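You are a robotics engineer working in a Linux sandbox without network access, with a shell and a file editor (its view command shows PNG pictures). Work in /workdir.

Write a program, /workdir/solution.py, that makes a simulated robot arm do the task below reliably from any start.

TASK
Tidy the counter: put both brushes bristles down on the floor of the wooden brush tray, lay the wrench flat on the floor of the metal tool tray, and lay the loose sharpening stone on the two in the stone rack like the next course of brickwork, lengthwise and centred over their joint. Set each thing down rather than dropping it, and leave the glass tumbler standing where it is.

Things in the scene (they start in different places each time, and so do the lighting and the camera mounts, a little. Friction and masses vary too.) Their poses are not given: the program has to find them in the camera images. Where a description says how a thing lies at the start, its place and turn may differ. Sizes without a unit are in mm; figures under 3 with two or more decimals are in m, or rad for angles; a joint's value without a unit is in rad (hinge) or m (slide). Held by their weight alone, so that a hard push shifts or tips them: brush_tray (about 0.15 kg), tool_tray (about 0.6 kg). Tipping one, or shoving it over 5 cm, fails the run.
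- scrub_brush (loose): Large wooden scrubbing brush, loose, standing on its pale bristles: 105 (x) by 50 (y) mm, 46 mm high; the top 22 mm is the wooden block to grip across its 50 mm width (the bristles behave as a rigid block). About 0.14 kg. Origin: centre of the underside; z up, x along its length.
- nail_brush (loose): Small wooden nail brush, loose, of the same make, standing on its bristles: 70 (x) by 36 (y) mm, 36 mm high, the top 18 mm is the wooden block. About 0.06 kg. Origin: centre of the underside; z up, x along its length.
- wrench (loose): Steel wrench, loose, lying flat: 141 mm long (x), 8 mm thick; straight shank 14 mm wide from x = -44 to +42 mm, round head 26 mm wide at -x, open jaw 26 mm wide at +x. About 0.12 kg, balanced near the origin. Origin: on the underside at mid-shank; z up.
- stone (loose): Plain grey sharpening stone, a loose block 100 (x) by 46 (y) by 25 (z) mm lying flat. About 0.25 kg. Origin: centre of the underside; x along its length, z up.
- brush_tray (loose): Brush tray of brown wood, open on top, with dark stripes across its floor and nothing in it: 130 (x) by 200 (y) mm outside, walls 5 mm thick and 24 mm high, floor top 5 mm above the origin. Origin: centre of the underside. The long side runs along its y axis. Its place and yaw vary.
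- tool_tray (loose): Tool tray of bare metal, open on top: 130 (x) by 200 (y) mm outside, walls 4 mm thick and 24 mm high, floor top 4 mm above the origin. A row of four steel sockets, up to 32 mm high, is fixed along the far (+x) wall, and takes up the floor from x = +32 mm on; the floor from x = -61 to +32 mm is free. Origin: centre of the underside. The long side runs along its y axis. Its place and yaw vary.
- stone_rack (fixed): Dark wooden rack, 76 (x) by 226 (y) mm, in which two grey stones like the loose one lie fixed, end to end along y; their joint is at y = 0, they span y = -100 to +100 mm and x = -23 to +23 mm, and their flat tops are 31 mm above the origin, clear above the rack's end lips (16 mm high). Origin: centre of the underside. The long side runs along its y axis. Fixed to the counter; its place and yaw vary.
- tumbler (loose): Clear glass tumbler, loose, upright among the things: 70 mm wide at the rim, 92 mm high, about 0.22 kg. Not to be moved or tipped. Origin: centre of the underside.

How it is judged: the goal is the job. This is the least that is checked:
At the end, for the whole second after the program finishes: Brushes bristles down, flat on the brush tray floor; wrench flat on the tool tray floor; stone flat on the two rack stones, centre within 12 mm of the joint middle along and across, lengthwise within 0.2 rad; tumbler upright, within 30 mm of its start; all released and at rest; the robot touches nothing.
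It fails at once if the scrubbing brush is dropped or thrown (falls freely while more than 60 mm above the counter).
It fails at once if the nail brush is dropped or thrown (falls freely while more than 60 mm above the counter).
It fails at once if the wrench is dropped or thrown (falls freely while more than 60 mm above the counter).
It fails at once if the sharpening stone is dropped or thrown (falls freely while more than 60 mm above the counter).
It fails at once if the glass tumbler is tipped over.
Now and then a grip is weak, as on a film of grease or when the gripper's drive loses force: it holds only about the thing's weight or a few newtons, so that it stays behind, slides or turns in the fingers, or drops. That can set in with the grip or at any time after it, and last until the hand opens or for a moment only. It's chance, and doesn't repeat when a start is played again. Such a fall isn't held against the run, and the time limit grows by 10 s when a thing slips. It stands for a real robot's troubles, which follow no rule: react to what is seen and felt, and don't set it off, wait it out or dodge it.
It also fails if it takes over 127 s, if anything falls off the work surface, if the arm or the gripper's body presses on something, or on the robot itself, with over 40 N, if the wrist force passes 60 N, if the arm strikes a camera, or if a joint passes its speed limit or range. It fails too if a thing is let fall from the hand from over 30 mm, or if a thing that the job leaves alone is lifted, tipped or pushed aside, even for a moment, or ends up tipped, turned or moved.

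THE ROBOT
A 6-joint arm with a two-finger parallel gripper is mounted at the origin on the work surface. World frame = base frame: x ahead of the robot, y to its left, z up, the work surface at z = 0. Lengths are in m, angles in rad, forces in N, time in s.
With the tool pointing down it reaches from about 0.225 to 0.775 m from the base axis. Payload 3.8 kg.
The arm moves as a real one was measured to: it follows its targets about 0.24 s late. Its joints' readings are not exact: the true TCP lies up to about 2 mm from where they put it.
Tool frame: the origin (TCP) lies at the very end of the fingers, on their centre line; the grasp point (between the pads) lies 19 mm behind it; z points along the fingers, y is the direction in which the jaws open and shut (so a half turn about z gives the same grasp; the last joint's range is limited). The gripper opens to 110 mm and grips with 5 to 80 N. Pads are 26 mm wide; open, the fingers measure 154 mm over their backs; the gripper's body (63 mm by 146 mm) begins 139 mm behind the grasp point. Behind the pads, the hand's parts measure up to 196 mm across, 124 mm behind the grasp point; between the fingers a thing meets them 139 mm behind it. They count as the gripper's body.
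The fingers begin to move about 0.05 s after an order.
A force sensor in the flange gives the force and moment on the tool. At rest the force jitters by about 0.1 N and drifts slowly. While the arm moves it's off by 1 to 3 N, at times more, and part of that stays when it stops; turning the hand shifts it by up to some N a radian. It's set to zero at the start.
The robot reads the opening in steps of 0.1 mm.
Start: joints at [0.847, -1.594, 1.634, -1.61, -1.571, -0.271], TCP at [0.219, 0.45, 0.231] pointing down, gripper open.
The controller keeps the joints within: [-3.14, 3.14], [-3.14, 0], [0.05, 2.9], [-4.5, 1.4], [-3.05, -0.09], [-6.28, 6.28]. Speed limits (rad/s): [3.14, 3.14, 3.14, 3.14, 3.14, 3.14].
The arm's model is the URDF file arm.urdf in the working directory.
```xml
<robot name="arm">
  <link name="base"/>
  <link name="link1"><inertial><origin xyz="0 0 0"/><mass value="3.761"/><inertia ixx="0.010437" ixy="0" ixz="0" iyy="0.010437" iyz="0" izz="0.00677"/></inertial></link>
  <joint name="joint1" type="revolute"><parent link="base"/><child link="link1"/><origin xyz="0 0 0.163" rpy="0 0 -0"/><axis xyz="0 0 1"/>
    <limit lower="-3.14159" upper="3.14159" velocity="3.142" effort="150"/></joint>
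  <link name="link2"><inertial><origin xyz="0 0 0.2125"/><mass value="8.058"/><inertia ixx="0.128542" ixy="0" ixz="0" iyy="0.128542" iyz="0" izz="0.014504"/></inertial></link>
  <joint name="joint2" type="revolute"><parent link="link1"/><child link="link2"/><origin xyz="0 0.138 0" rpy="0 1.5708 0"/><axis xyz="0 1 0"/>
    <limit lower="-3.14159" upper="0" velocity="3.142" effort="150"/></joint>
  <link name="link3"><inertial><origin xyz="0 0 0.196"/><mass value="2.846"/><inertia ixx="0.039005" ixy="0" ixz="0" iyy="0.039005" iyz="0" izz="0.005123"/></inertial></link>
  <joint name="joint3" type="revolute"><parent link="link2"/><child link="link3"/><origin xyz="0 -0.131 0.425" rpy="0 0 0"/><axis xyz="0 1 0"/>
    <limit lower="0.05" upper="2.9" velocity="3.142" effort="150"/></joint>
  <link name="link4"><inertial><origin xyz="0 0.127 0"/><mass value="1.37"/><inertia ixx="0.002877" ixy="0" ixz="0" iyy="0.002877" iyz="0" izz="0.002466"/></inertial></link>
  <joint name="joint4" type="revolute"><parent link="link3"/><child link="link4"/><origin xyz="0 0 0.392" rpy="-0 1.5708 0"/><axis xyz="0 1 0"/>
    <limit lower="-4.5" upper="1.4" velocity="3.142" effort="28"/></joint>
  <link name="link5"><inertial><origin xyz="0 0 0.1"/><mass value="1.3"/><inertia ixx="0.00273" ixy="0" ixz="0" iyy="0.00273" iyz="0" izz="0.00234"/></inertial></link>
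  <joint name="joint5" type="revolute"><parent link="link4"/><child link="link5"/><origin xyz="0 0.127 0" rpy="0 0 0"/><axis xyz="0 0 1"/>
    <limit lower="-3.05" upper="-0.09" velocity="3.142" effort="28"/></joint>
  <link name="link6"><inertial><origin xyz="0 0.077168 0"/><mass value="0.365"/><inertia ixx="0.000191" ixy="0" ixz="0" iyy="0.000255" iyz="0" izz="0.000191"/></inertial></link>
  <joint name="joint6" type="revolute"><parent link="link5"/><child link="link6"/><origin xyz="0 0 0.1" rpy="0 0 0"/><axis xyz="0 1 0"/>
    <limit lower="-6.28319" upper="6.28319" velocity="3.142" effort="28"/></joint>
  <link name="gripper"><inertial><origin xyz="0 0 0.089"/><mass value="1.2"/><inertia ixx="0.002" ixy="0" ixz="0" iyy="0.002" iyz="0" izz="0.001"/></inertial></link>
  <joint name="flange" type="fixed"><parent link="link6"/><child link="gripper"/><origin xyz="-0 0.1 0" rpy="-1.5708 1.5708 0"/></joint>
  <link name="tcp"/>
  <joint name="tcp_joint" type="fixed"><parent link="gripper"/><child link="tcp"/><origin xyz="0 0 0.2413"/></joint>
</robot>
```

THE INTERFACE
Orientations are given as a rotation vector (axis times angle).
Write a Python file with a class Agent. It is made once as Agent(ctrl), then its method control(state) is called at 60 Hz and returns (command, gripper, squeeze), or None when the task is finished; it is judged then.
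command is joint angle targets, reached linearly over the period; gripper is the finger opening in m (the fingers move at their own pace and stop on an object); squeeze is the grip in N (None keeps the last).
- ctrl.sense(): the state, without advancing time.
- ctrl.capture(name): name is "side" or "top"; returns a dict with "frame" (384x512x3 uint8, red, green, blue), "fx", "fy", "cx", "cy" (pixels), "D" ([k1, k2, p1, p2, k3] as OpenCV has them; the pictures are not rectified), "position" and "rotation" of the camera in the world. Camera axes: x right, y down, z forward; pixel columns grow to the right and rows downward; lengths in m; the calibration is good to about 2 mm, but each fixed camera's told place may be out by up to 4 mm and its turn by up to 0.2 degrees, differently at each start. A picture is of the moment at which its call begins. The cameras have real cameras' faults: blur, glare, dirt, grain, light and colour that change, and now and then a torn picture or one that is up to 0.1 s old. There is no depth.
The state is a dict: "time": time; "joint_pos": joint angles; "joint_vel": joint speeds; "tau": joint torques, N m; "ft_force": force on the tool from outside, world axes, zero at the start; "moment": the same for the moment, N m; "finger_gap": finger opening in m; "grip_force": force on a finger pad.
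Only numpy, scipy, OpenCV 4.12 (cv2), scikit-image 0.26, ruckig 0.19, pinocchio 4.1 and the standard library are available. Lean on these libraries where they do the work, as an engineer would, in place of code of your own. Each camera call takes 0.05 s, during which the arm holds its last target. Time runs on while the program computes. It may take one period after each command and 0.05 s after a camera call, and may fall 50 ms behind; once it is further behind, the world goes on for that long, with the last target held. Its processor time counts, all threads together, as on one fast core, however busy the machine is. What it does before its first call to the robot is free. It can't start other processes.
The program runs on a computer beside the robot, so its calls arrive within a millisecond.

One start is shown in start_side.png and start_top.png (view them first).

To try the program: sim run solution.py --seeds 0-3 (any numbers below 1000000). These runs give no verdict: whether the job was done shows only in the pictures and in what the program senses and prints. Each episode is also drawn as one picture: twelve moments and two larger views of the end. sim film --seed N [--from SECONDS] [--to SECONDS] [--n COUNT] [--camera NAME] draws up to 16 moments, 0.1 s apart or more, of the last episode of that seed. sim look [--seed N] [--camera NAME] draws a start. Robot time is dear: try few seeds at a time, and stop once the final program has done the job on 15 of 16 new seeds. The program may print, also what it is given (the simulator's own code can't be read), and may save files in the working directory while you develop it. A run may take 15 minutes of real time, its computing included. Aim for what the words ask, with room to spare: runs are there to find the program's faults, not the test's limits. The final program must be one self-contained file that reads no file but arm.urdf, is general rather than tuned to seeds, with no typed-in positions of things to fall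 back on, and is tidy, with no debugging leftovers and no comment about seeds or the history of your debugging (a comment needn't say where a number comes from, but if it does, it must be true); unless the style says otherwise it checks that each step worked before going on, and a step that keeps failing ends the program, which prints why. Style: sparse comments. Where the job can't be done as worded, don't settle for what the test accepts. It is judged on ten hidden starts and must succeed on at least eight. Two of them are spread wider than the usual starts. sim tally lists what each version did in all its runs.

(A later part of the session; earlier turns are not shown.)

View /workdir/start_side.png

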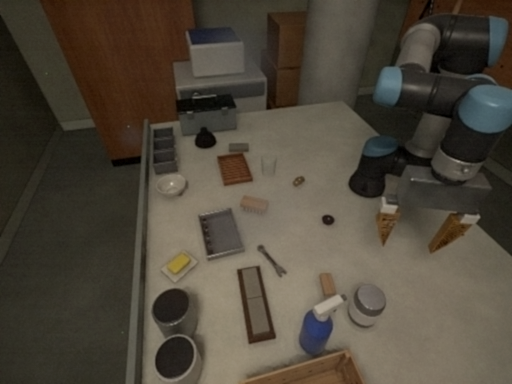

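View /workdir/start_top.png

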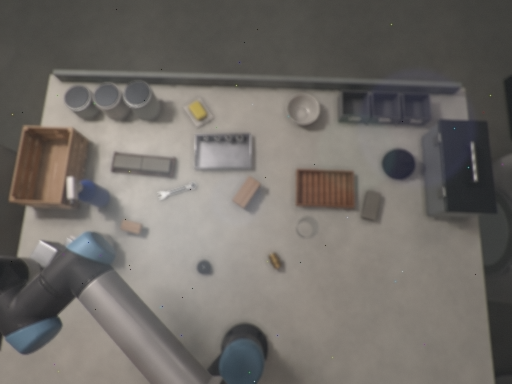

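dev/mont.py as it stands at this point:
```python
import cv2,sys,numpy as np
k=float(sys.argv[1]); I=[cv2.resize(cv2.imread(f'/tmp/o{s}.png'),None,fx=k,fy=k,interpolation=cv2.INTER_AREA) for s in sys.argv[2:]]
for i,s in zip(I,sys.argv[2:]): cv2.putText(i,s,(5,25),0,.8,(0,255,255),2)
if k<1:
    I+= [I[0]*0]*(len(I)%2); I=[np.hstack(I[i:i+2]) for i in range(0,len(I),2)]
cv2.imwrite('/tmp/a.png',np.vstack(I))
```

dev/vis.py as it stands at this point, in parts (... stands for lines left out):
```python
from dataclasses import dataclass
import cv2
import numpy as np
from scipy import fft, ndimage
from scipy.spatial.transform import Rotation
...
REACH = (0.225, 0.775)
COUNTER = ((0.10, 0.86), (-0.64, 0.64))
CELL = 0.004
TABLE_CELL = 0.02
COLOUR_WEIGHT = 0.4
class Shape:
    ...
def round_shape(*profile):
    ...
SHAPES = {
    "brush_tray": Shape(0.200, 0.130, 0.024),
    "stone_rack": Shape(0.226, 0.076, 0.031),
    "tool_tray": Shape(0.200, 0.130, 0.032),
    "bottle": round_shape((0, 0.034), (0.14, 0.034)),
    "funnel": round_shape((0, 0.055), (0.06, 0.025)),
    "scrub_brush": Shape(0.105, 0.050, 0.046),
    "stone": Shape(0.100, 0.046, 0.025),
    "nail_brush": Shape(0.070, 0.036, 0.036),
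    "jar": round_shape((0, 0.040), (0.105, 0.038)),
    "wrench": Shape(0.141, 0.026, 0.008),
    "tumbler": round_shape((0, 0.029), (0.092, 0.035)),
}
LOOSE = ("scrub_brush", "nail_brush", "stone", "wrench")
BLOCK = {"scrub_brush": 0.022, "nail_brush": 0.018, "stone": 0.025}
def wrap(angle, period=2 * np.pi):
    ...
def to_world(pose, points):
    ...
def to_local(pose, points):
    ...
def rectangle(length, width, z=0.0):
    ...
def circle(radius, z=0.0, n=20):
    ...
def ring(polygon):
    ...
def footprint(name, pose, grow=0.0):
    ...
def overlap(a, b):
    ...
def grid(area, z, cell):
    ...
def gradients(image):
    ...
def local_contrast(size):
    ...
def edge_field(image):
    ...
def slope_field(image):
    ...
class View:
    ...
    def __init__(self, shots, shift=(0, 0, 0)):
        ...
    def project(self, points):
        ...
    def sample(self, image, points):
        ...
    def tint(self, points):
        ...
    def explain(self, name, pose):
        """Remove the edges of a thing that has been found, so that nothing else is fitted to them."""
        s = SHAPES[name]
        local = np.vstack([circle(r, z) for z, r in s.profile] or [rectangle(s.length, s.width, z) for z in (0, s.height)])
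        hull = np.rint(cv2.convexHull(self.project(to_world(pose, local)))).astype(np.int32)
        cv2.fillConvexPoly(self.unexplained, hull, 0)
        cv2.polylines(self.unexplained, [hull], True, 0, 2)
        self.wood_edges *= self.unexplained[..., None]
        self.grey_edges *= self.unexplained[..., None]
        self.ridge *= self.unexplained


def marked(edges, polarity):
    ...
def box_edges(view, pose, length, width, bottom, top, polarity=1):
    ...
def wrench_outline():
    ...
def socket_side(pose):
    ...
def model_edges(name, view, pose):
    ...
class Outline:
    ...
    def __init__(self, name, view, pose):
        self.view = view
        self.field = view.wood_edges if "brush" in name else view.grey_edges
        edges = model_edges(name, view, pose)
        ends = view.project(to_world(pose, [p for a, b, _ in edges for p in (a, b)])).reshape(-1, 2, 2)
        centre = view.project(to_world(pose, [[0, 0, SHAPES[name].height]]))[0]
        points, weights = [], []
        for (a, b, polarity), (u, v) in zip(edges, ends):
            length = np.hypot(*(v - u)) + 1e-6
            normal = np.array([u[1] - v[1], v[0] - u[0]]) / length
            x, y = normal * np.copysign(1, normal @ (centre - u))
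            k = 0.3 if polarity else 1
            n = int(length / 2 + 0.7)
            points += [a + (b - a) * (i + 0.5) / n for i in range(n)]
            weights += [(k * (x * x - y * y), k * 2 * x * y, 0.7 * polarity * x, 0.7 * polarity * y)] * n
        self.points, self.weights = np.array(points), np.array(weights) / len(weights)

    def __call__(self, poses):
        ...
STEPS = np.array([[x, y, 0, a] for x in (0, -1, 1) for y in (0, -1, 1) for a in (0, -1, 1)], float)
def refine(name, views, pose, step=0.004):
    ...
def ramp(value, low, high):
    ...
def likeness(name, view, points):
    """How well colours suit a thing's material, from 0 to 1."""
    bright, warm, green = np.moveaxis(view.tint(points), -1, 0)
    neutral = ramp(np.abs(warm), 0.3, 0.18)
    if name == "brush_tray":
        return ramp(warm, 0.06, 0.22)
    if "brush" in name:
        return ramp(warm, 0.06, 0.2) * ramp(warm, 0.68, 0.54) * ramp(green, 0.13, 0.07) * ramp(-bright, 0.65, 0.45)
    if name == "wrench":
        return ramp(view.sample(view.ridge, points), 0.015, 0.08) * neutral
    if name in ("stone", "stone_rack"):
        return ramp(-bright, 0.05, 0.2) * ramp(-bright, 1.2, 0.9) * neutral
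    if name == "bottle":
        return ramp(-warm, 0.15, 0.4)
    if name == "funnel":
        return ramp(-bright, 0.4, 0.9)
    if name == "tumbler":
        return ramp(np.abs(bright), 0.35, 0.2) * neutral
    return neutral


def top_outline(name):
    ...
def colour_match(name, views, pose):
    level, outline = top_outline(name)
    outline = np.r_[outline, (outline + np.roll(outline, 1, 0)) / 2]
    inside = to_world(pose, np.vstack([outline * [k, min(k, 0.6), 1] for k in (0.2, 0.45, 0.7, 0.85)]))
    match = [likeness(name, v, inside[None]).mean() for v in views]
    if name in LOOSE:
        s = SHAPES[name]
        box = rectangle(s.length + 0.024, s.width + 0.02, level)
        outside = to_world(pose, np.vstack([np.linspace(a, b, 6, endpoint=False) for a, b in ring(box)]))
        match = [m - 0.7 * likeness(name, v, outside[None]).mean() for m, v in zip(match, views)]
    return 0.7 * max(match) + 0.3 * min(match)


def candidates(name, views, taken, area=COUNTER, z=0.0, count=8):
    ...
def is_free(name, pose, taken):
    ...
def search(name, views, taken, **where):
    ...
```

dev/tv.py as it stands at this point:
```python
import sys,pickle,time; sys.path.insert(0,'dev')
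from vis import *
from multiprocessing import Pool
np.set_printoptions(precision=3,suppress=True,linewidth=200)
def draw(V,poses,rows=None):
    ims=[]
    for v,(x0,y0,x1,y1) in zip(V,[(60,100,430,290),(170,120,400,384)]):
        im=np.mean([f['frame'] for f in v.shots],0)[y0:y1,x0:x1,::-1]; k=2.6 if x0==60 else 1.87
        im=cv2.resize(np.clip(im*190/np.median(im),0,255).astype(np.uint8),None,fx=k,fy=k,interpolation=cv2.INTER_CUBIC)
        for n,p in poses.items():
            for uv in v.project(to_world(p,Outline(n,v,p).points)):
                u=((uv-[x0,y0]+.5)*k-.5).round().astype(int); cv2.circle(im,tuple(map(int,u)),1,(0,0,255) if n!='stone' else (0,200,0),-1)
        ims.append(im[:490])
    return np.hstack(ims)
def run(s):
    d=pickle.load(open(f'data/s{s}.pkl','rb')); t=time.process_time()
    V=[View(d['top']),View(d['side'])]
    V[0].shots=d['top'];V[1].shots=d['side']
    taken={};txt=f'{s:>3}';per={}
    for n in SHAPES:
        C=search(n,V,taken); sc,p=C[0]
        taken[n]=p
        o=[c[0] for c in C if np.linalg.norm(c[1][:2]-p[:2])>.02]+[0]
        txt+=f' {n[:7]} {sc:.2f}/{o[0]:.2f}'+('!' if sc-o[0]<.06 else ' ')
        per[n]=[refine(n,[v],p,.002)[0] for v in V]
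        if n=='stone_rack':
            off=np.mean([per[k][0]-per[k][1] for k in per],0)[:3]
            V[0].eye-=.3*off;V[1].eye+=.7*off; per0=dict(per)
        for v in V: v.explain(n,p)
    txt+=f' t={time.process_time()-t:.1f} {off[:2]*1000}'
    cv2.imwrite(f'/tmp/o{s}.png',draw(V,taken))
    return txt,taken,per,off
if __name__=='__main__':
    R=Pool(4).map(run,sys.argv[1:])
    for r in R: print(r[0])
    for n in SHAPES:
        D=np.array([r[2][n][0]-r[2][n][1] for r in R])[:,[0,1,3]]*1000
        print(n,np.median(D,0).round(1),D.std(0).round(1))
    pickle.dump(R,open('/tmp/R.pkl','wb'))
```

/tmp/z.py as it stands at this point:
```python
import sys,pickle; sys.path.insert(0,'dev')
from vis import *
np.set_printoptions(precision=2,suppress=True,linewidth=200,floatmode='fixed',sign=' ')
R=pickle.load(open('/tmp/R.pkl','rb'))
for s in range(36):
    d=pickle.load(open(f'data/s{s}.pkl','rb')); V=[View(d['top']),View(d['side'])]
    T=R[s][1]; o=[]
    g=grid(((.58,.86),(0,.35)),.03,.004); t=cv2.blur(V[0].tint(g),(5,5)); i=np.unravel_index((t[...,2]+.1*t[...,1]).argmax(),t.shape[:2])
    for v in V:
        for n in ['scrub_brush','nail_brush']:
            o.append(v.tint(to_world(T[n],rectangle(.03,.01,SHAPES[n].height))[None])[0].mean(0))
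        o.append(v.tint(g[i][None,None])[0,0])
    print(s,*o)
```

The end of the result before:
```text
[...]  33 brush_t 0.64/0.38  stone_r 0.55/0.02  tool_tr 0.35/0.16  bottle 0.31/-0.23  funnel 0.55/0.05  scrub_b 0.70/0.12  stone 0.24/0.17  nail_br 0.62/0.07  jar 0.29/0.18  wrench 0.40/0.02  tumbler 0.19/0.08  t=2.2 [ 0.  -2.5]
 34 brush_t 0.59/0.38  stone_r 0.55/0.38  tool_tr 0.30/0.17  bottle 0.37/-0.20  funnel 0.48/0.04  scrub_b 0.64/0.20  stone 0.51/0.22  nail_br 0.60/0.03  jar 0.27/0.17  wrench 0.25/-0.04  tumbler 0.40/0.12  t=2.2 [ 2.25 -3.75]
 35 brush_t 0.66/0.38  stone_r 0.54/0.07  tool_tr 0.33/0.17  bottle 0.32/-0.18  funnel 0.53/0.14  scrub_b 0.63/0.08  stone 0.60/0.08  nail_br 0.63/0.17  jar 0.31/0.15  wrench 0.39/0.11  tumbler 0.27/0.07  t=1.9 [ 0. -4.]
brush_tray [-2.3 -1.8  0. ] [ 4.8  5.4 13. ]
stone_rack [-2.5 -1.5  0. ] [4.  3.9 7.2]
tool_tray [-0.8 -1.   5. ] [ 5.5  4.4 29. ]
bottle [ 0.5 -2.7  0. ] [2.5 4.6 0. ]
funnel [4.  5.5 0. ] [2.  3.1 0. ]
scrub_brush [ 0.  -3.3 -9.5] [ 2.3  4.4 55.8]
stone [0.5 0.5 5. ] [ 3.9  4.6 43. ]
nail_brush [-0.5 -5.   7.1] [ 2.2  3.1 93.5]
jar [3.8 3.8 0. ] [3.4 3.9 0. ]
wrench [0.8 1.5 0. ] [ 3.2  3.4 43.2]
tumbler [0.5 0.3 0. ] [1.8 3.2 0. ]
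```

```bash
cd /workdir; python dev/mont.py 1 12 23 33 24;cp /tmp/a.png /tmp/b.png; python dev/mont.py 1 4 10 18 31
```

View /tmp/b.png

View /tmp/a.png

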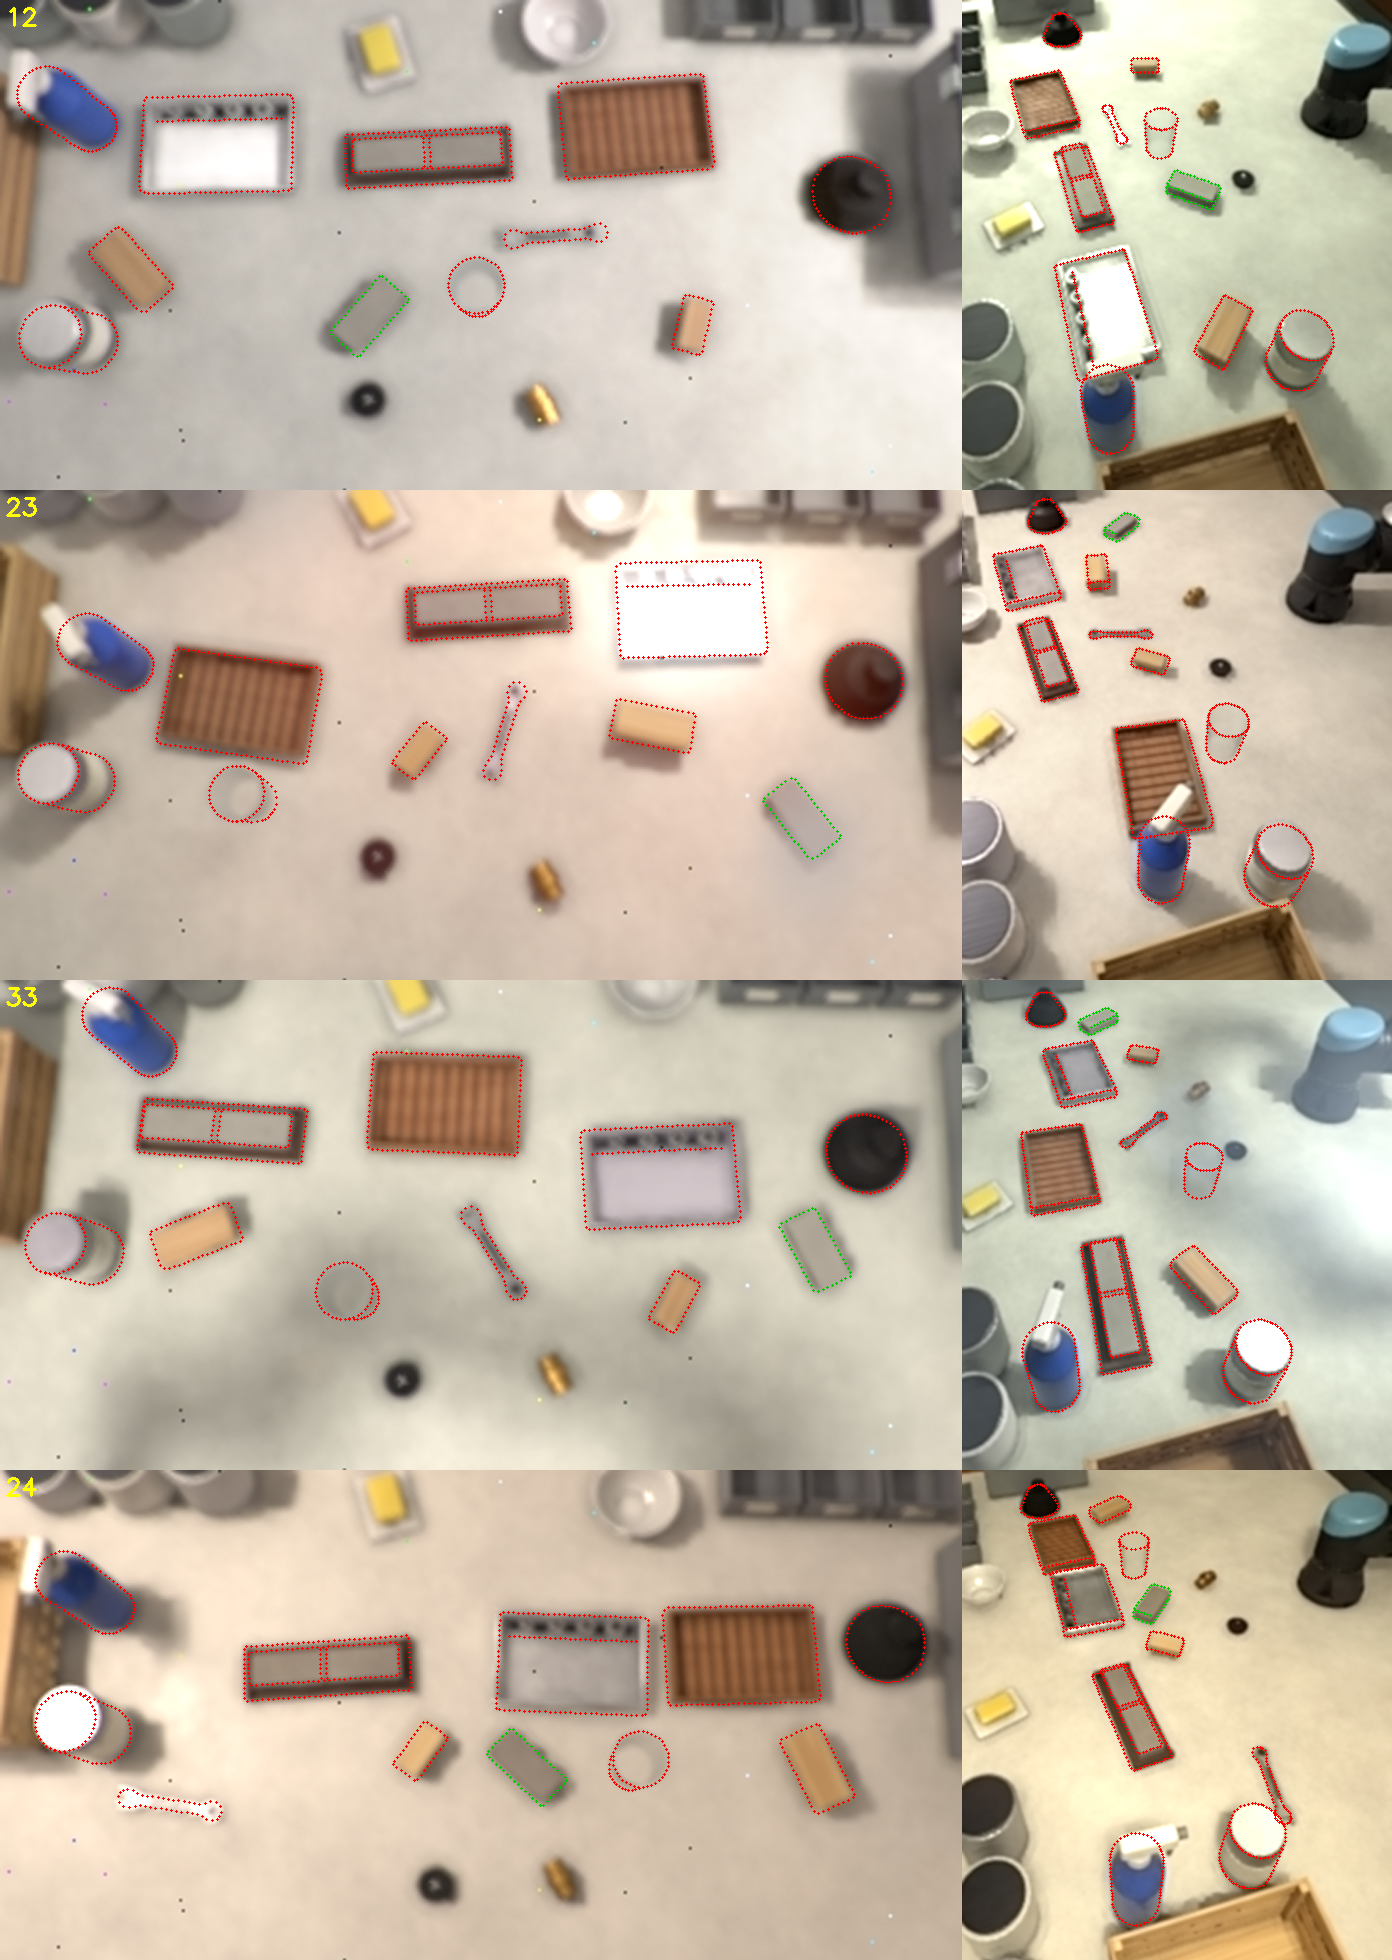

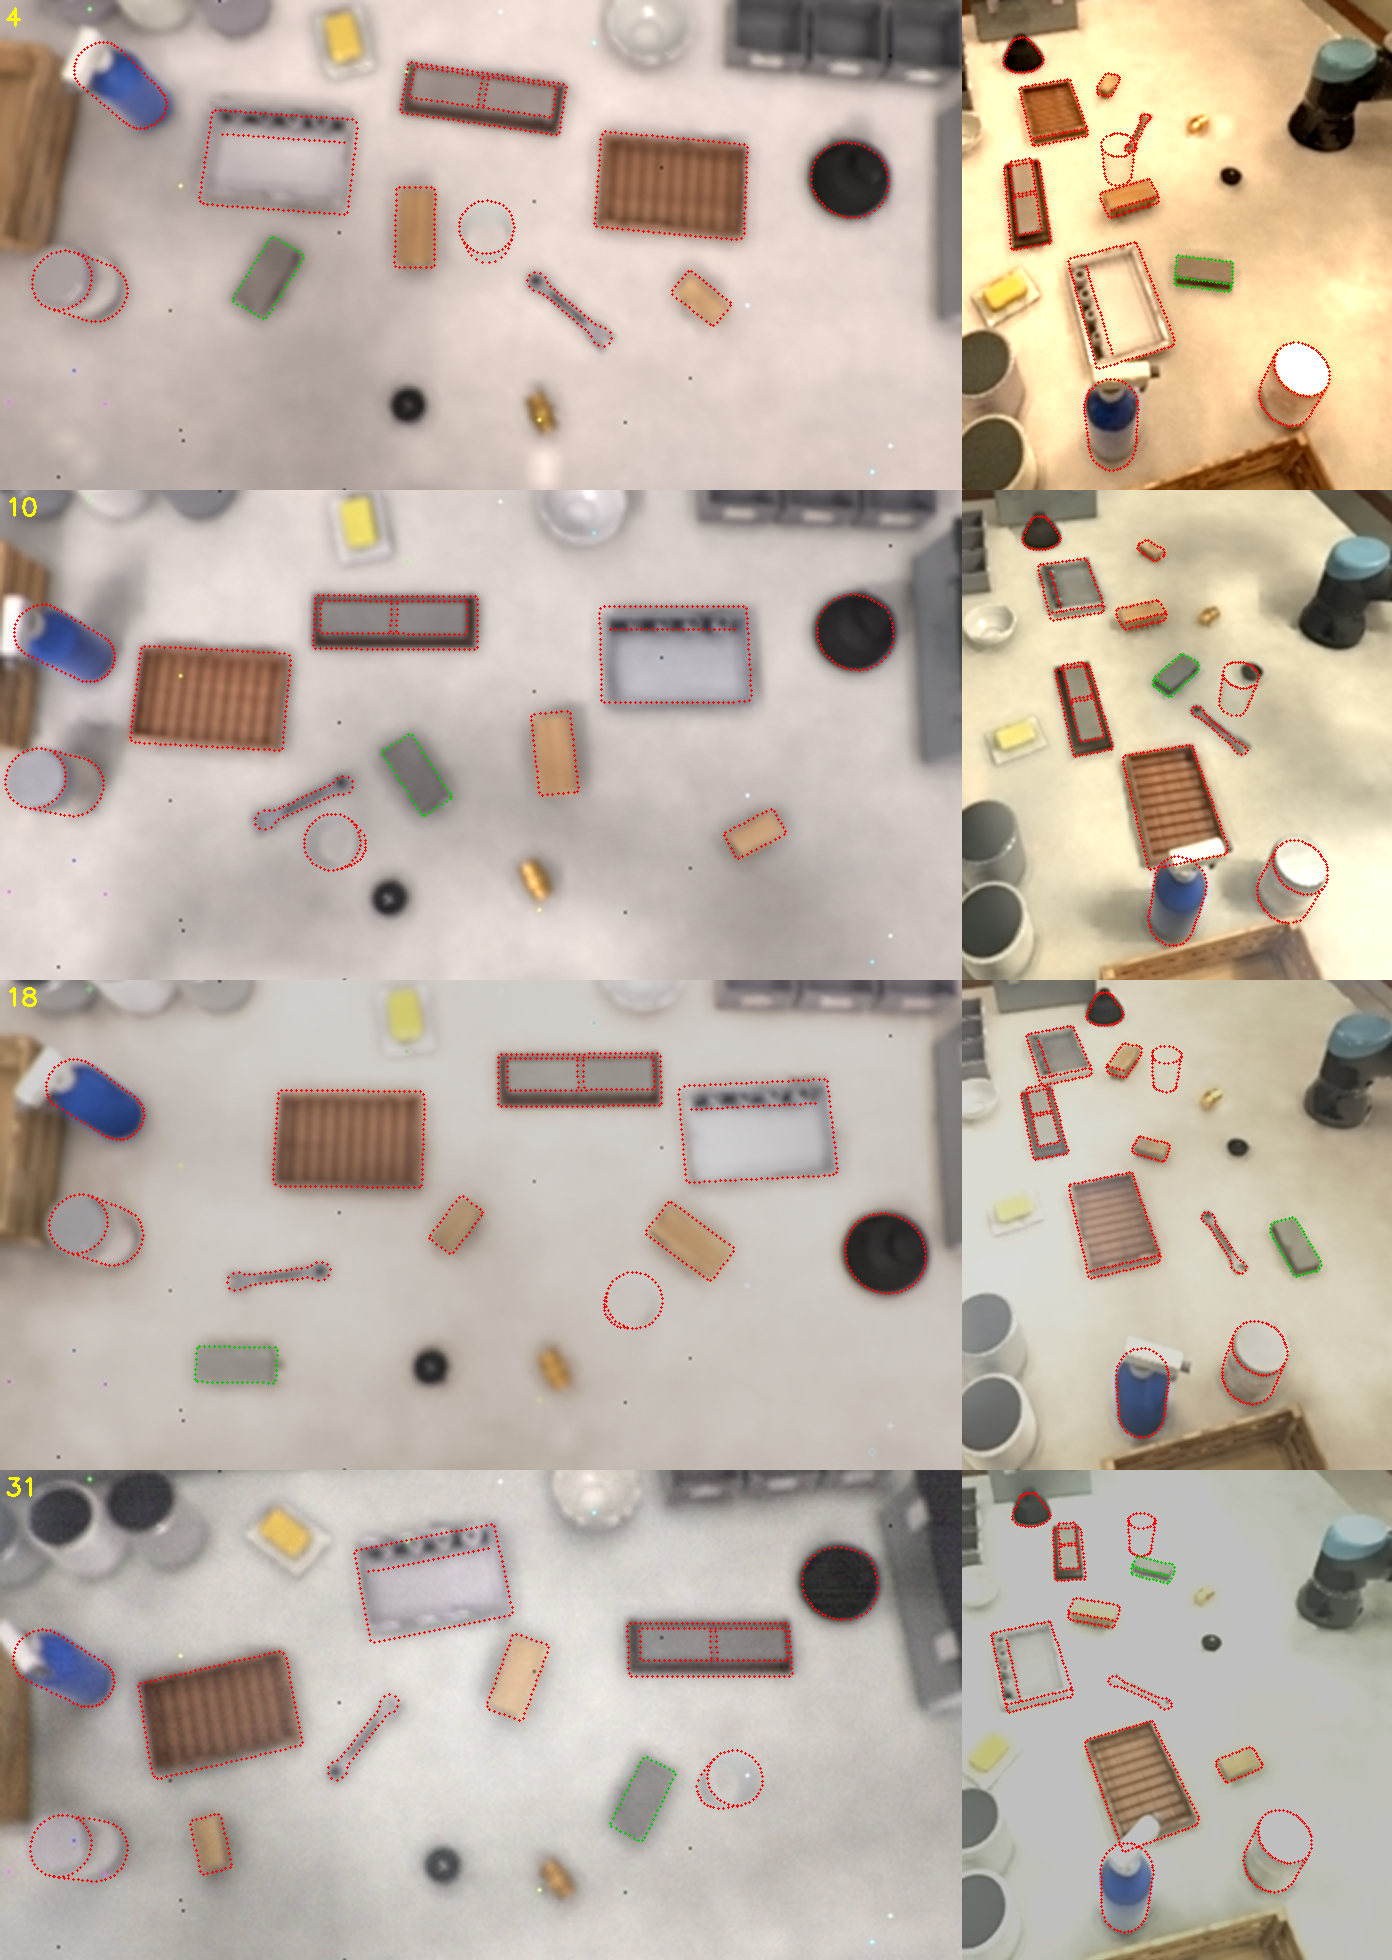

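```bash
cd /workdir; python - <<'E'
s=open('dev/vis.py').read()
s=s.replace("        self.wood_edges *= self.unexplained[..., None]\n        self.grey_edges *= self.unexplained[..., None]\n        self.ridge *= self.unexplained\n","")
s=s.replace('''        self.points, self.weights = np.array(points), np.array(weights) / len(weights)
''','''        self.points = np.array(points)
        self.weights = np.array(weights) / len(weights) * view.sample(view.unexplained, to_world(pose, points))[:, None]
''')
s=s.replace("0.015, 0.08) * neutral","0.015, 0.08) * neutral * view.sample(view.unexplained, points)")
s=s.replace("ramp(-bright, 0.05, 0.2)","ramp(-bright, 0.03, 0.15)")
s=s.replace("    if name in LOOSE:\n",'    if name in LOOSE and name != "stone":\n')
s+='''

def register(views, poses):
    """Shift the cameras so that they agree on where the things are; the top one is trusted more."""
    gaps = [np.subtract(*(refine(n, [v], p, 0.002)[0] for v in views))[:3] for n, p in poses.items()]
    for view, share in zip(views, (-0.35, 0.65)):
        view.eye += share * np.median(gaps, 0)


def survey(views):
    """Find everything on the counter. Returns the poses and each fit's score and lead over its rival."""
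    poses, quality = {}, {}
    for name in SHAPES:
        fits = search(name, views, poses)
        score, poses[name] = fits[0]
        rival = max([s for s, p in fits if np.linalg.norm(p[:2] - poses[name][:2]) > 0.05], default=-1)
        quality[name] = score, score - rival
        if name == "stone_rack":
            register(views, poses)
        for view in views:
            view.explain(name, poses[name])
    for view in views:
        view.unexplained[:] = 1
    register(views, {n: p for n, p in poses.items() if n not in ("tool_tray", "bottle", "funnel", "jar")})
    for name in ("brush_tray", "stone_rack") + LOOSE:
        poses[name] = refine(name, views, poses[name], 0.002)[0]
    return poses, quality
'''
open('dev/vis.py','w').write(s)
s=open('dev/tv.py').read()
a=s.index("    taken={};txt"); b=s.index("    txt+=f' t=")
s=s[:a]+'''    taken,Q=survey(V);txt=f'{s:>3}';per={}
    for n,(sc,lead) in Q.items():
        txt+=f' {n[:7]} {sc:.2f}/{lead:.2f}'+('!' if lead<.07 else ' ')
        per[n]=[refine(n,[v],taken[n],.002)[0] for v in V]
    off=V[1].eye-d['side'][0]['position']
'''+s[b:]
open('dev/tv.py','w').write(s)
E
export OMP_NUM_THREADS=1; python dev/tv.py $(seq 0 35); cat > /tmp/z.py <<'E'
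import sys,pickle; sys.path.insert(0,'dev')
from vis import *
np.set_printoptions(precision=3,suppress=True,linewidth=200)
R=pickle.load(open('/tmp/R.pkl','rb'))
def gap(a,b): return min(min(-cv2.pointPolygonTest(b,tuple(map(float,p)),True) for p in a),min(-cv2.pointPolygonTest(a,tuple(map(float,p)),True) for p in b))
for n in SHAPES:
    P=np.array([r[1][n] for r in R]); r=np.hypot(P[:,0],P[:,1]); print(n,P.min(0),P.max(0),r.min().round(3),r.max().round(3))
G=[];F=[];H=[]
for s,r in enumerate(R):
    T=r[1]
    for n in LOOSE:
        w=.014 if n=='wrench' else SHAPES[n].width
        f=to_world(T[n],rectangle(.026,w))[:,:2].astype(np.float32)
        h=to_world(T[n],rectangle(.063,.196))[:,:2].astype(np.float32)
        H.append((round(gap(h,footprint('bottle',T['bottle'],.026))*1000),s,n))
        for m in T:
            if m!=n:
                G.append((round(gap(footprint(n,T[n]),footprint(m,T[m]))*1000),s,n,m)); F.append((round(gap(f,footprint(m,T[m]))*1000),s,n,m))
    for n in ['brush_tray','tool_tray','stone_rack']:
        h=to_world(T[n],rectangle(.063+(.07 if n[0]=='b' else 0),.196))[:,:2].astype(np.float32)
        H.append((round(gap(h,footprint('bottle',T['bottle'],.026))*1000),s,n))
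print(sorted(G)[:15]);print(sorted(F)[:20]);print(sorted(H)[:10])
E
python /tmp/z.py
```

```text
  0 brush_t 0.57/0.32  stone_r 0.52/0.48  tool_tr 0.29/0.12  bottle 0.26/0.52  funnel 0.45/0.40  scrub_b 0.62/0.42  stone 0.48/0.16  nail_br 0.61/0.51  jar 0.26/0.10  wrench 0.24/0.18  tumbler 0.22/0.10  t=2.0 [ 1.95  -1.463]
  1 brush_t 0.58/0.29  stone_r 0.46/0.22  tool_tr 0.27/0.23  bottle 0.16/0.39  funnel 0.35/0.26  scrub_b 0.43/0.26  stone 0.40/0.15  nail_br 0.42/0.35  jar 0.15/0.05! wrench 0.16/0.15  tumbler 0.17/0.08  t=2.2 [-1.625 -6.175]
  2 brush_t 0.58/0.38  stone_r 0.50/0.44  tool_tr 0.19/0.02! bottle 0.16/0.36  funnel 0.32/0.35  scrub_b 0.32/0.16  stone 0.28/0.07! nail_br 0.28/0.27  jar 0.25/0.09  wrench 0.10/0.08  tumbler 0.24/0.17  t=2.2 [9.263 8.288]
  3 brush_t 0.61/0.39  stone_r 0.50/0.53  tool_tr 0.22/0.04! bottle 0.04/0.28  funnel 0.48/0.39  scrub_b 0.33/0.22  stone 0.39/0.25  nail_br 0.35/0.33  jar 0.26/0.15  wrench 0.12/0.13  tumbler 0.18/0.04! t=2.2 [0.325 3.575]
  4 brush_t 0.52/0.34  stone_r 0.48/0.51  tool_tr 0.23/1.23  bottle 0.22/0.44  funnel 0.47/0.32  scrub_b 0.53/0.47  stone 0.50/0.37  nail_br 0.43/0.35  jar 0.31/0.22  wrench 0.16/0.12  tumbler 0.13/0.04! t=2.4 [-3.413 -4.713]
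  5 brush_t 0.54/0.30  stone_r 0.52/0.38  tool_tr 0.37/0.26  bottle 0.26/0.53  funnel 0.57/0.49  scrub_b 0.47/0.34  stone 0.51/0.28  nail_br 0.60/0.41  jar 0.29/0.15  wrench 0.25/0.23  tumbler 0.08/0.01! t=2.3 [-3.25  -3.575]
  6 brush_t 0.55/1.55  stone_r 0.49/0.51  tool_tr 0.25/0.11  bottle 0.18/0.38  funnel 0.42/0.33  scrub_b 0.48/0.34  stone 0.52/0.34  nail_br 0.53/0.51  jar 0.23/0.13  wrench 0.21/0.17  tumbler 0.17/0.10  t=2.1 [-1.95  -2.275]
  7 brush_t 0.59/0.37  stone_r 0.51/0.34  tool_tr 0.24/1.24  bottle 0.09/1.09  funnel 0.33/0.36  scrub_b 0.35/0.29  stone 0.35/0.10  nail_br 0.34/0.27  jar 0.16/0.06! wrench 0.14/0.17  tumbler 0.18/0.09  t=2.2 [ 0.325 -7.638]
  8 brush_t 0.62/0.30  stone_r 0.51/0.40  tool_tr 0.28/0.16  bottle 0.32/0.56  funnel 0.53/0.46  scrub_b 0.53/0.38  stone 0.60/0.34  nail_br 0.58/0.43  jar 0.31/0.16  wrench 0.23/0.24  tumbler 0.28/0.17  t=2.5 [0.487 1.463]
  9 brush_t 0.57/0.39  stone_r 0.53/0.47  tool_tr 0.22/1.22  bottle 0.20/0.45  funnel 0.33/0.24  scrub_b 0.29/0.14  stone 0.30/0.09  nail_br 0.26/0.22  jar 0.21/0.07  wrench 0.20/0.29  tumbler 0.15/0.04! t=2.1 [ 9.912 -1.625]
 10 brush_t 0.56/0.27  stone_r 0.55/0.49  tool_tr 0.29/0.18  bottle 0.10/0.40  funnel 0.34/0.36  scrub_b 0.31/0.13  stone 0.43/0.18  nail_br 0.43/0.31  jar 0.17/0.01! wrench 0.18/0.24  tumbler 0.10/0.00! t=2.2 [-3.25   5.038]
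 11 brush_t 0.45/1.45  stone_r 0.31/0.27  tool_tr 0.16/0.01! bottle 0.17/0.41  funnel 0.18/0.08  scrub_b 0.29/0.19  stone 0.42/0.26  nail_br 0.20/0.05! jar 0.25/0.15  wrench 0.06/0.11  tumbler 0.13/0.01! t=2.4 [-4.875 -0.487]
 12 brush_t 0.59/0.38  stone_r 0.48/0.25  tool_tr 0.31/0.12  bottle 0.26/0.43  funnel 0.45/0.38  scrub_b 0.54/0.42  stone 0.40/0.04! nail_br 0.56/0.39  jar 0.29/0.09  wrench 0.19/0.15  tumbler 0.37/0.25  t=2.2 [-1.95  1.3 ]
 13 brush_t 0.60/0.39  stone_r 0.56/0.44  tool_tr 0.29/0.19  bottle 0.21/0.42  funnel 0.37/0.24  scrub_b 0.54/0.42  stone 0.45/0.23  nail_br 0.52/0.35  jar 0.25/0.13  wrench 0.19/0.22  tumbler 0.23/0.09  t=2.1 [ 2.275 -0.487]
 14 brush_t 0.61/0.39  stone_r 0.48/0.38  tool_tr 0.31/0.16  bottle 0.29/0.52  funnel 0.34/0.38  scrub_b 0.63/0.50  stone 0.40/0.10  nail_br 0.56/0.42  jar 0.24/0.05! wrench 0.32/0.33  tumbler 0.28/0.16  t=2.3 [-3.25   1.788]
 15 brush_t 0.59/0.33  stone_r 0.50/1.50  tool_tr 0.35/0.18  bottle 0.31/0.56  funnel 0.22/0.15  scrub_b 0.49/0.30  stone 0.49/0.19  nail_br 0.47/0.42  jar 0.22/0.07! wrench 0.13/0.12  tumbler 0.25/0.17  t=2.3 [-0.325 -2.6  ]
 16 brush_t 0.56/1.56  stone_r 0.50/1.50  tool_tr 0.23/1.23  bottle 0.14/1.14  funnel 0.25/0.26  scrub_b 0.33/0.36  stone 0.29/0.11  nail_br 0.27/0.34  jar 0.19/0.04! wrench 0.00/0.12  tumbler 0.14/0.07! t=2.2 [  4.713 -11.05 ]
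 17 brush_t 0.56/0.39  stone_r 0.45/0.26  tool_tr 0.24/0.04! bottle 0.17/0.27  funnel 0.36/0.17  scrub_b 0.31/0.24  stone 0.31/0.11  nail_br 0.37/0.27  jar 0.21/0.06! wrench 0.25/0.23  tumbler 0.24/0.13  t=2.4 [ 1.788 11.05 ]
 18 brush_t 0.55/0.29  stone_r 0.52/0.55  tool_tr 0.27/0.13  bottle 0.31/0.56  funnel 0.47/0.62  scrub_b 0.40/0.39  stone 0.51/0.37  nail_br 0.32/0.27  jar 0.20/0.08  wrench 0.23/0.38  tumbler 0.10/0.02! t=2.3 [-0.975 -3.738]
 19 brush_t 0.57/0.37  stone_r 0.47/0.40  tool_tr 0.23/0.11  bottle 0.18/0.19  funnel 0.36/0.33  scrub_b 0.32/0.19  stone 0.42/0.00! nail_br 0.34/0.27  jar 0.18/0.08  wrench 0.13/0.06! tumbler 0.16/0.07  t=2.2 [-1.788  4.062]
 20 brush_t 0.59/0.43  stone_r 0.48/0.40  tool_tr 0.21/0.16  bottle 0.20/0.46  funnel 0.37/0.26  scrub_b 0.47/0.36  stone 0.52/0.40  nail_br 0.37/0.29  jar 0.21/0.09  wrench 0.16/0.17  tumbler 0.19/0.11  t=2.1 [ 3.25  10.075]
 21 brush_t 0.60/0.33  stone_r 0.55/1.55  tool_tr 0.34/0.19  bottle 0.29/0.49  funnel 0.57/0.55  scrub_b 0.63/0.46  stone 0.44/0.19  nail_br 0.60/0.63  jar 0.25/0.06! wrench 0.21/0.09  tumbler 0.26/0.14  t=2.4 [1.95 0.  ]
 22 brush_t 0.59/0.26  stone_r 0.49/0.53  tool_tr 0.19/0.05! bottle 0.20/0.41  funnel 0.33/0.30  scrub_b 0.40/0.30  stone 0.42/0.13  nail_br 0.26/0.18  jar 0.19/0.02! wrench 0.13/0.11  tumbler 0.22/0.08  t=2.3 [-1.138 -7.638]
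 23 brush_t 0.52/0.32  stone_r 0.56/0.31  tool_tr 0.24/1.24  bottle 0.15/0.40  funnel 0.32/0.36  scrub_b 0.31/0.20  stone 0.34/0.09  nail_br 0.36/0.26  jar 0.22/0.10  wrench 0.14/0.12  tumbler 0.19/0.09  t=2.2 [-1.138  0.   ]
 24 brush_t 0.51/0.22  stone_r 0.45/0.34  tool_tr 0.26/1.26  bottle 0.11/0.49  funnel 0.32/0.19  scrub_b 0.47/0.42  stone 0.28/0.08  nail_br 0.33/0.39  jar 0.21/0.07  wrench 0.03/0.01! tumbler 0.20/0.09  t=2.2 [-4.387  3.575]
 25 brush_t 0.60/0.36  stone_r 0.55/0.45  tool_tr 0.25/0.13  bottle 0.15/0.36  funnel 0.24/0.28  scrub_b 0.38/0.39  stone 0.34/0.10  nail_br 0.25/0.21  jar 0.16/0.04! wrench 0.14/0.23  tumbler 0.11/0.02! t=2.3 [4.55  8.938]
 26 brush_t 0.54/1.54  stone_r 0.45/0.45  tool_tr 0.30/0.18  bottle 0.22/0.43  funnel 0.49/0.45  scrub_b 0.59/0.44  stone 0.52/0.34  nail_br 0.56/0.41  jar 0.20/0.07  wrench 0.36/0.36  tumbler 0.26/0.13  t=2.3 [-5.85 -1.95]
 27 brush_t 0.53/1.53  stone_r 0.46/0.20  tool_tr 0.25/0.12  bottle 0.20/0.41  funnel 0.25/0.29  scrub_b 0.50/0.33  stone 0.47/0.21  nail_br 0.55/0.47  jar 0.23/0.10  wrench 0.24/0.24  tumbler 0.25/0.18  t=2.3 [ 2.763 -4.55 ]
 28 brush_t 0.62/0.37  stone_r 0.56/0.43  tool_tr 0.33/0.20  bottle 0.24/0.50  funnel 0.46/0.55  scrub_b 0.56/0.46  stone 0.36/0.02! nail_br 0.40/0.16  jar 0.23/0.12  wrench 0.24/0.17  tumbler 0.20/0.10  t=2.3 [-2.275  0.   ]
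 29 brush_t 0.60/0.36  stone_r 0.52/0.43  tool_tr 0.23/0.03! bottle 0.18/0.37  funnel 0.31/0.32  scrub_b 0.40/0.33  stone 0.28/0.08  nail_br 0.25/0.25  jar 0.15/0.01! wrench 0.20/0.16  tumbler 0.12/0.03! t=2.4 [-0.812  8.288]
 30 brush_t 0.53/0.42  stone_r 0.39/0.37  tool_tr 0.26/1.26  bottle 0.13/1.13  funnel 0.25/0.10  scrub_b 0.33/0.23  stone 0.33/0.14  nail_br 0.28/0.34  jar 0.17/0.02! wrench 0.01/0.07! tumbler 0.19/0.10  t=2.2 [-5.363  0.325]
 31 brush_t 0.56/0.32  stone_r 0.45/1.45  tool_tr 0.20/0.05! bottle 0.10/0.36  funnel 0.33/0.46  scrub_b 0.39/0.25  stone 0.38/0.16  nail_br 0.33/0.16  jar 0.14/0.05! wrench 0.06/0.07! tumbler 0.11/0.03! t=2.2 [4.387 3.575]
 32 brush_t 0.59/0.39  stone_r 0.45/0.40  tool_tr 0.26/0.21  bottle 0.06/0.32  funnel 0.44/0.29  scrub_b 0.46/0.43  stone 0.38/0.13  nail_br 0.37/0.34  jar 0.28/0.13  wrench 0.03/0.03! tumbler 0.26/0.15  t=2.3 [-1.788  1.95 ]
 33 brush_t 0.64/0.33  stone_r 0.61/0.53  tool_tr 0.30/0.12  bottle 0.24/0.27  funnel 0.47/0.41  scrub_b 0.51/0.49  stone 0.38/0.19  nail_br 0.40/0.55  jar 0.27/0.15  wrench 0.20/0.27  tumbler 0.13/0.06! t=2.3 [-0.975 -0.812]
 34 brush_t 0.59/0.33  stone_r 0.55/0.44  tool_tr 0.23/0.08  bottle 0.18/0.43  funnel 0.24/0.20  scrub_b 0.43/0.25  stone 0.49/0.13  nail_br 0.35/0.21  jar 0.18/0.03! wrench 0.12/0.11  tumbler 0.23/0.05! t=2.3 [-6.337  0.975]
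 35 brush_t 0.66/0.46  stone_r 0.54/0.42  tool_tr 0.31/0.31  bottle 0.20/0.44  funnel 0.44/0.38  scrub_b 0.40/0.29  stone 0.43/0.25  nail_br 0.38/0.25  jar 0.25/0.09  wrench 0.31/0.20  tumbler 0.15/0.09  t=2.3 [ 0.812 -3.413]
brush_tray [-0.5  0.5  0. ] [ 6.7  8.4 13. ]
stone_rack [0. 0. 0.] [4.8 5.9 8.1]
tool_tray [ 0.5 -1.8  5. ] [ 8.1  6.9 27.4]
bottle [ 1.  -0.5  0. ] [6.7 9.1 0. ]
funnel [3.7 4.  0. ] [6.9 9.2 0. ]
scrub_brush [  0.2  -3.  -14.3] [ 4.3  8.9 70.8]
stone [-0.3  1.3  0. ] [ 5.7  5.7 57.7]
nail_brush [-0.5 -3.  -7.1] [ 4.5  6.4 92.4]
jar [2.3 5.  0. ] [6.7 7.3 0. ]
wrench [-1.3  0.8  3.5] [ 5.   5.9 69. ]
tumbler [0.  0.8 0. ] [5.9 6.4 0. ]
brush_tray [ 0.506 -0.381  0.     1.445] [0.711 0.38  0.    1.701] 0.571 0.717
stone_rack [ 0.48 -0.38  0.    1.45] [0.706 0.367 0.    1.692] 0.535 0.707
tool_tray [ 0.503 -0.361  0.     1.438] [0.715 0.382 0.    1.741] 0.561 0.727
bottle [0.519 0.462 0.    0.   ] [0.709 0.556 0.    0.   ] 0.738 0.863
funnel [ 0.438 -0.558  0.     0.   ] [ 0.688 -0.386  0.     0.   ] 0.652 0.853
scrub_brush [ 0.296 -0.418  0.     0.092] [0.555 0.451 0.    3.03 ] 0.424 0.639
stone [ 0.276 -0.583  0.    -0.01 ] [0.532 0.503 0.    2.97 ] 0.419 0.789
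nail_brush [ 0.314 -0.378  0.    -0.029] [0.515 0.439 0.    2.985] 0.433 0.616
jar [ 0.329 -0.567  0.     0.   ] [0.455 0.559 0.    0.   ] 0.513 0.703
wrench [ 0.292 -0.353  0.    -0.028] [0.738 0.567 0.    3.194] 0.42 0.793
tumbler [ 0.34  -0.414  0.     0.   ] [0.746 0.365 0.    0.   ] 0.361 0.788
[(-5, 24, 'wrench', 'bottle'), (-4, 24, 'wrench', 'jar'), (17, 24, 'stone', 'tool_tray'), (20, 5, 'scrub_brush', 'brush_tray'), (21, 16, 'stone', 'brush_tray'), (21, 19, 'nail_brush', 'tool_tray'), (22, 30, 'stone', 'jar'), (23, 1, 'wrench', 'stone_rack'), (23, 9, 'scrub_brush', 'stone_rack'), (23, 14, 'wrench', 'tumbler'), (23, 20, 'scrub_brush', 'stone'), (23, 20, 'stone', 'scrub_brush'), (25, 3, 'wrench', 'tumbler'), (26, 2, 'scrub_brush', 'tumbler'), (28, 7, 'nail_brush', 'wrench')]
[(29, 2, 'nail_brush', 'stone'), (29, 20, 'scrub_brush', 'stone'), (31, 20, 'stone', 'scrub_brush'), (33, 15, 'scrub_brush', 'tumbler'), (33, 17, 'nail_brush', 'stone_rack'), (34, 1, 'wrench', 'stone_rack'), (34, 4, 'scrub_brush', 'tumbler'), (35, 19, 'nail_brush', 'tool_tray'), (35, 21, 'stone', 'stone_rack'), (36, 0, 'stone', 'wrench'), (38, 14, 'nail_brush', 'stone_rack'), (38, 15, 'wrench', 'nail_brush'), (39, 7, 'wrench', 'nail_brush'), (40, 7, 'nail_brush', 'wrench'), (40, 21, 'wrench', 'stone_rack'), (41, 24, 'stone', 'tool_tray'), (43, 2, 'scrub_brush', 'tumbler'), (43, 9, 'scrub_brush', 'stone_rack'), (43, 16, 'stone', 'brush_tray'), (44, 13, 'stone', 'tool_tray')]
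[(4, 24, 'wrench'), (14, 20, 'brush_tray'), (22, 33, 'stone_rack'), (27, 9, 'scrub_brush'), (31, 11, 'brush_tray'), (35, 30, 'brush_tray'), (36, 23, 'brush_tray'), (44, 31, 'brush_tray'), (46, 35, 'brush_tray'), (48, 17, 'brush_tray')]
```

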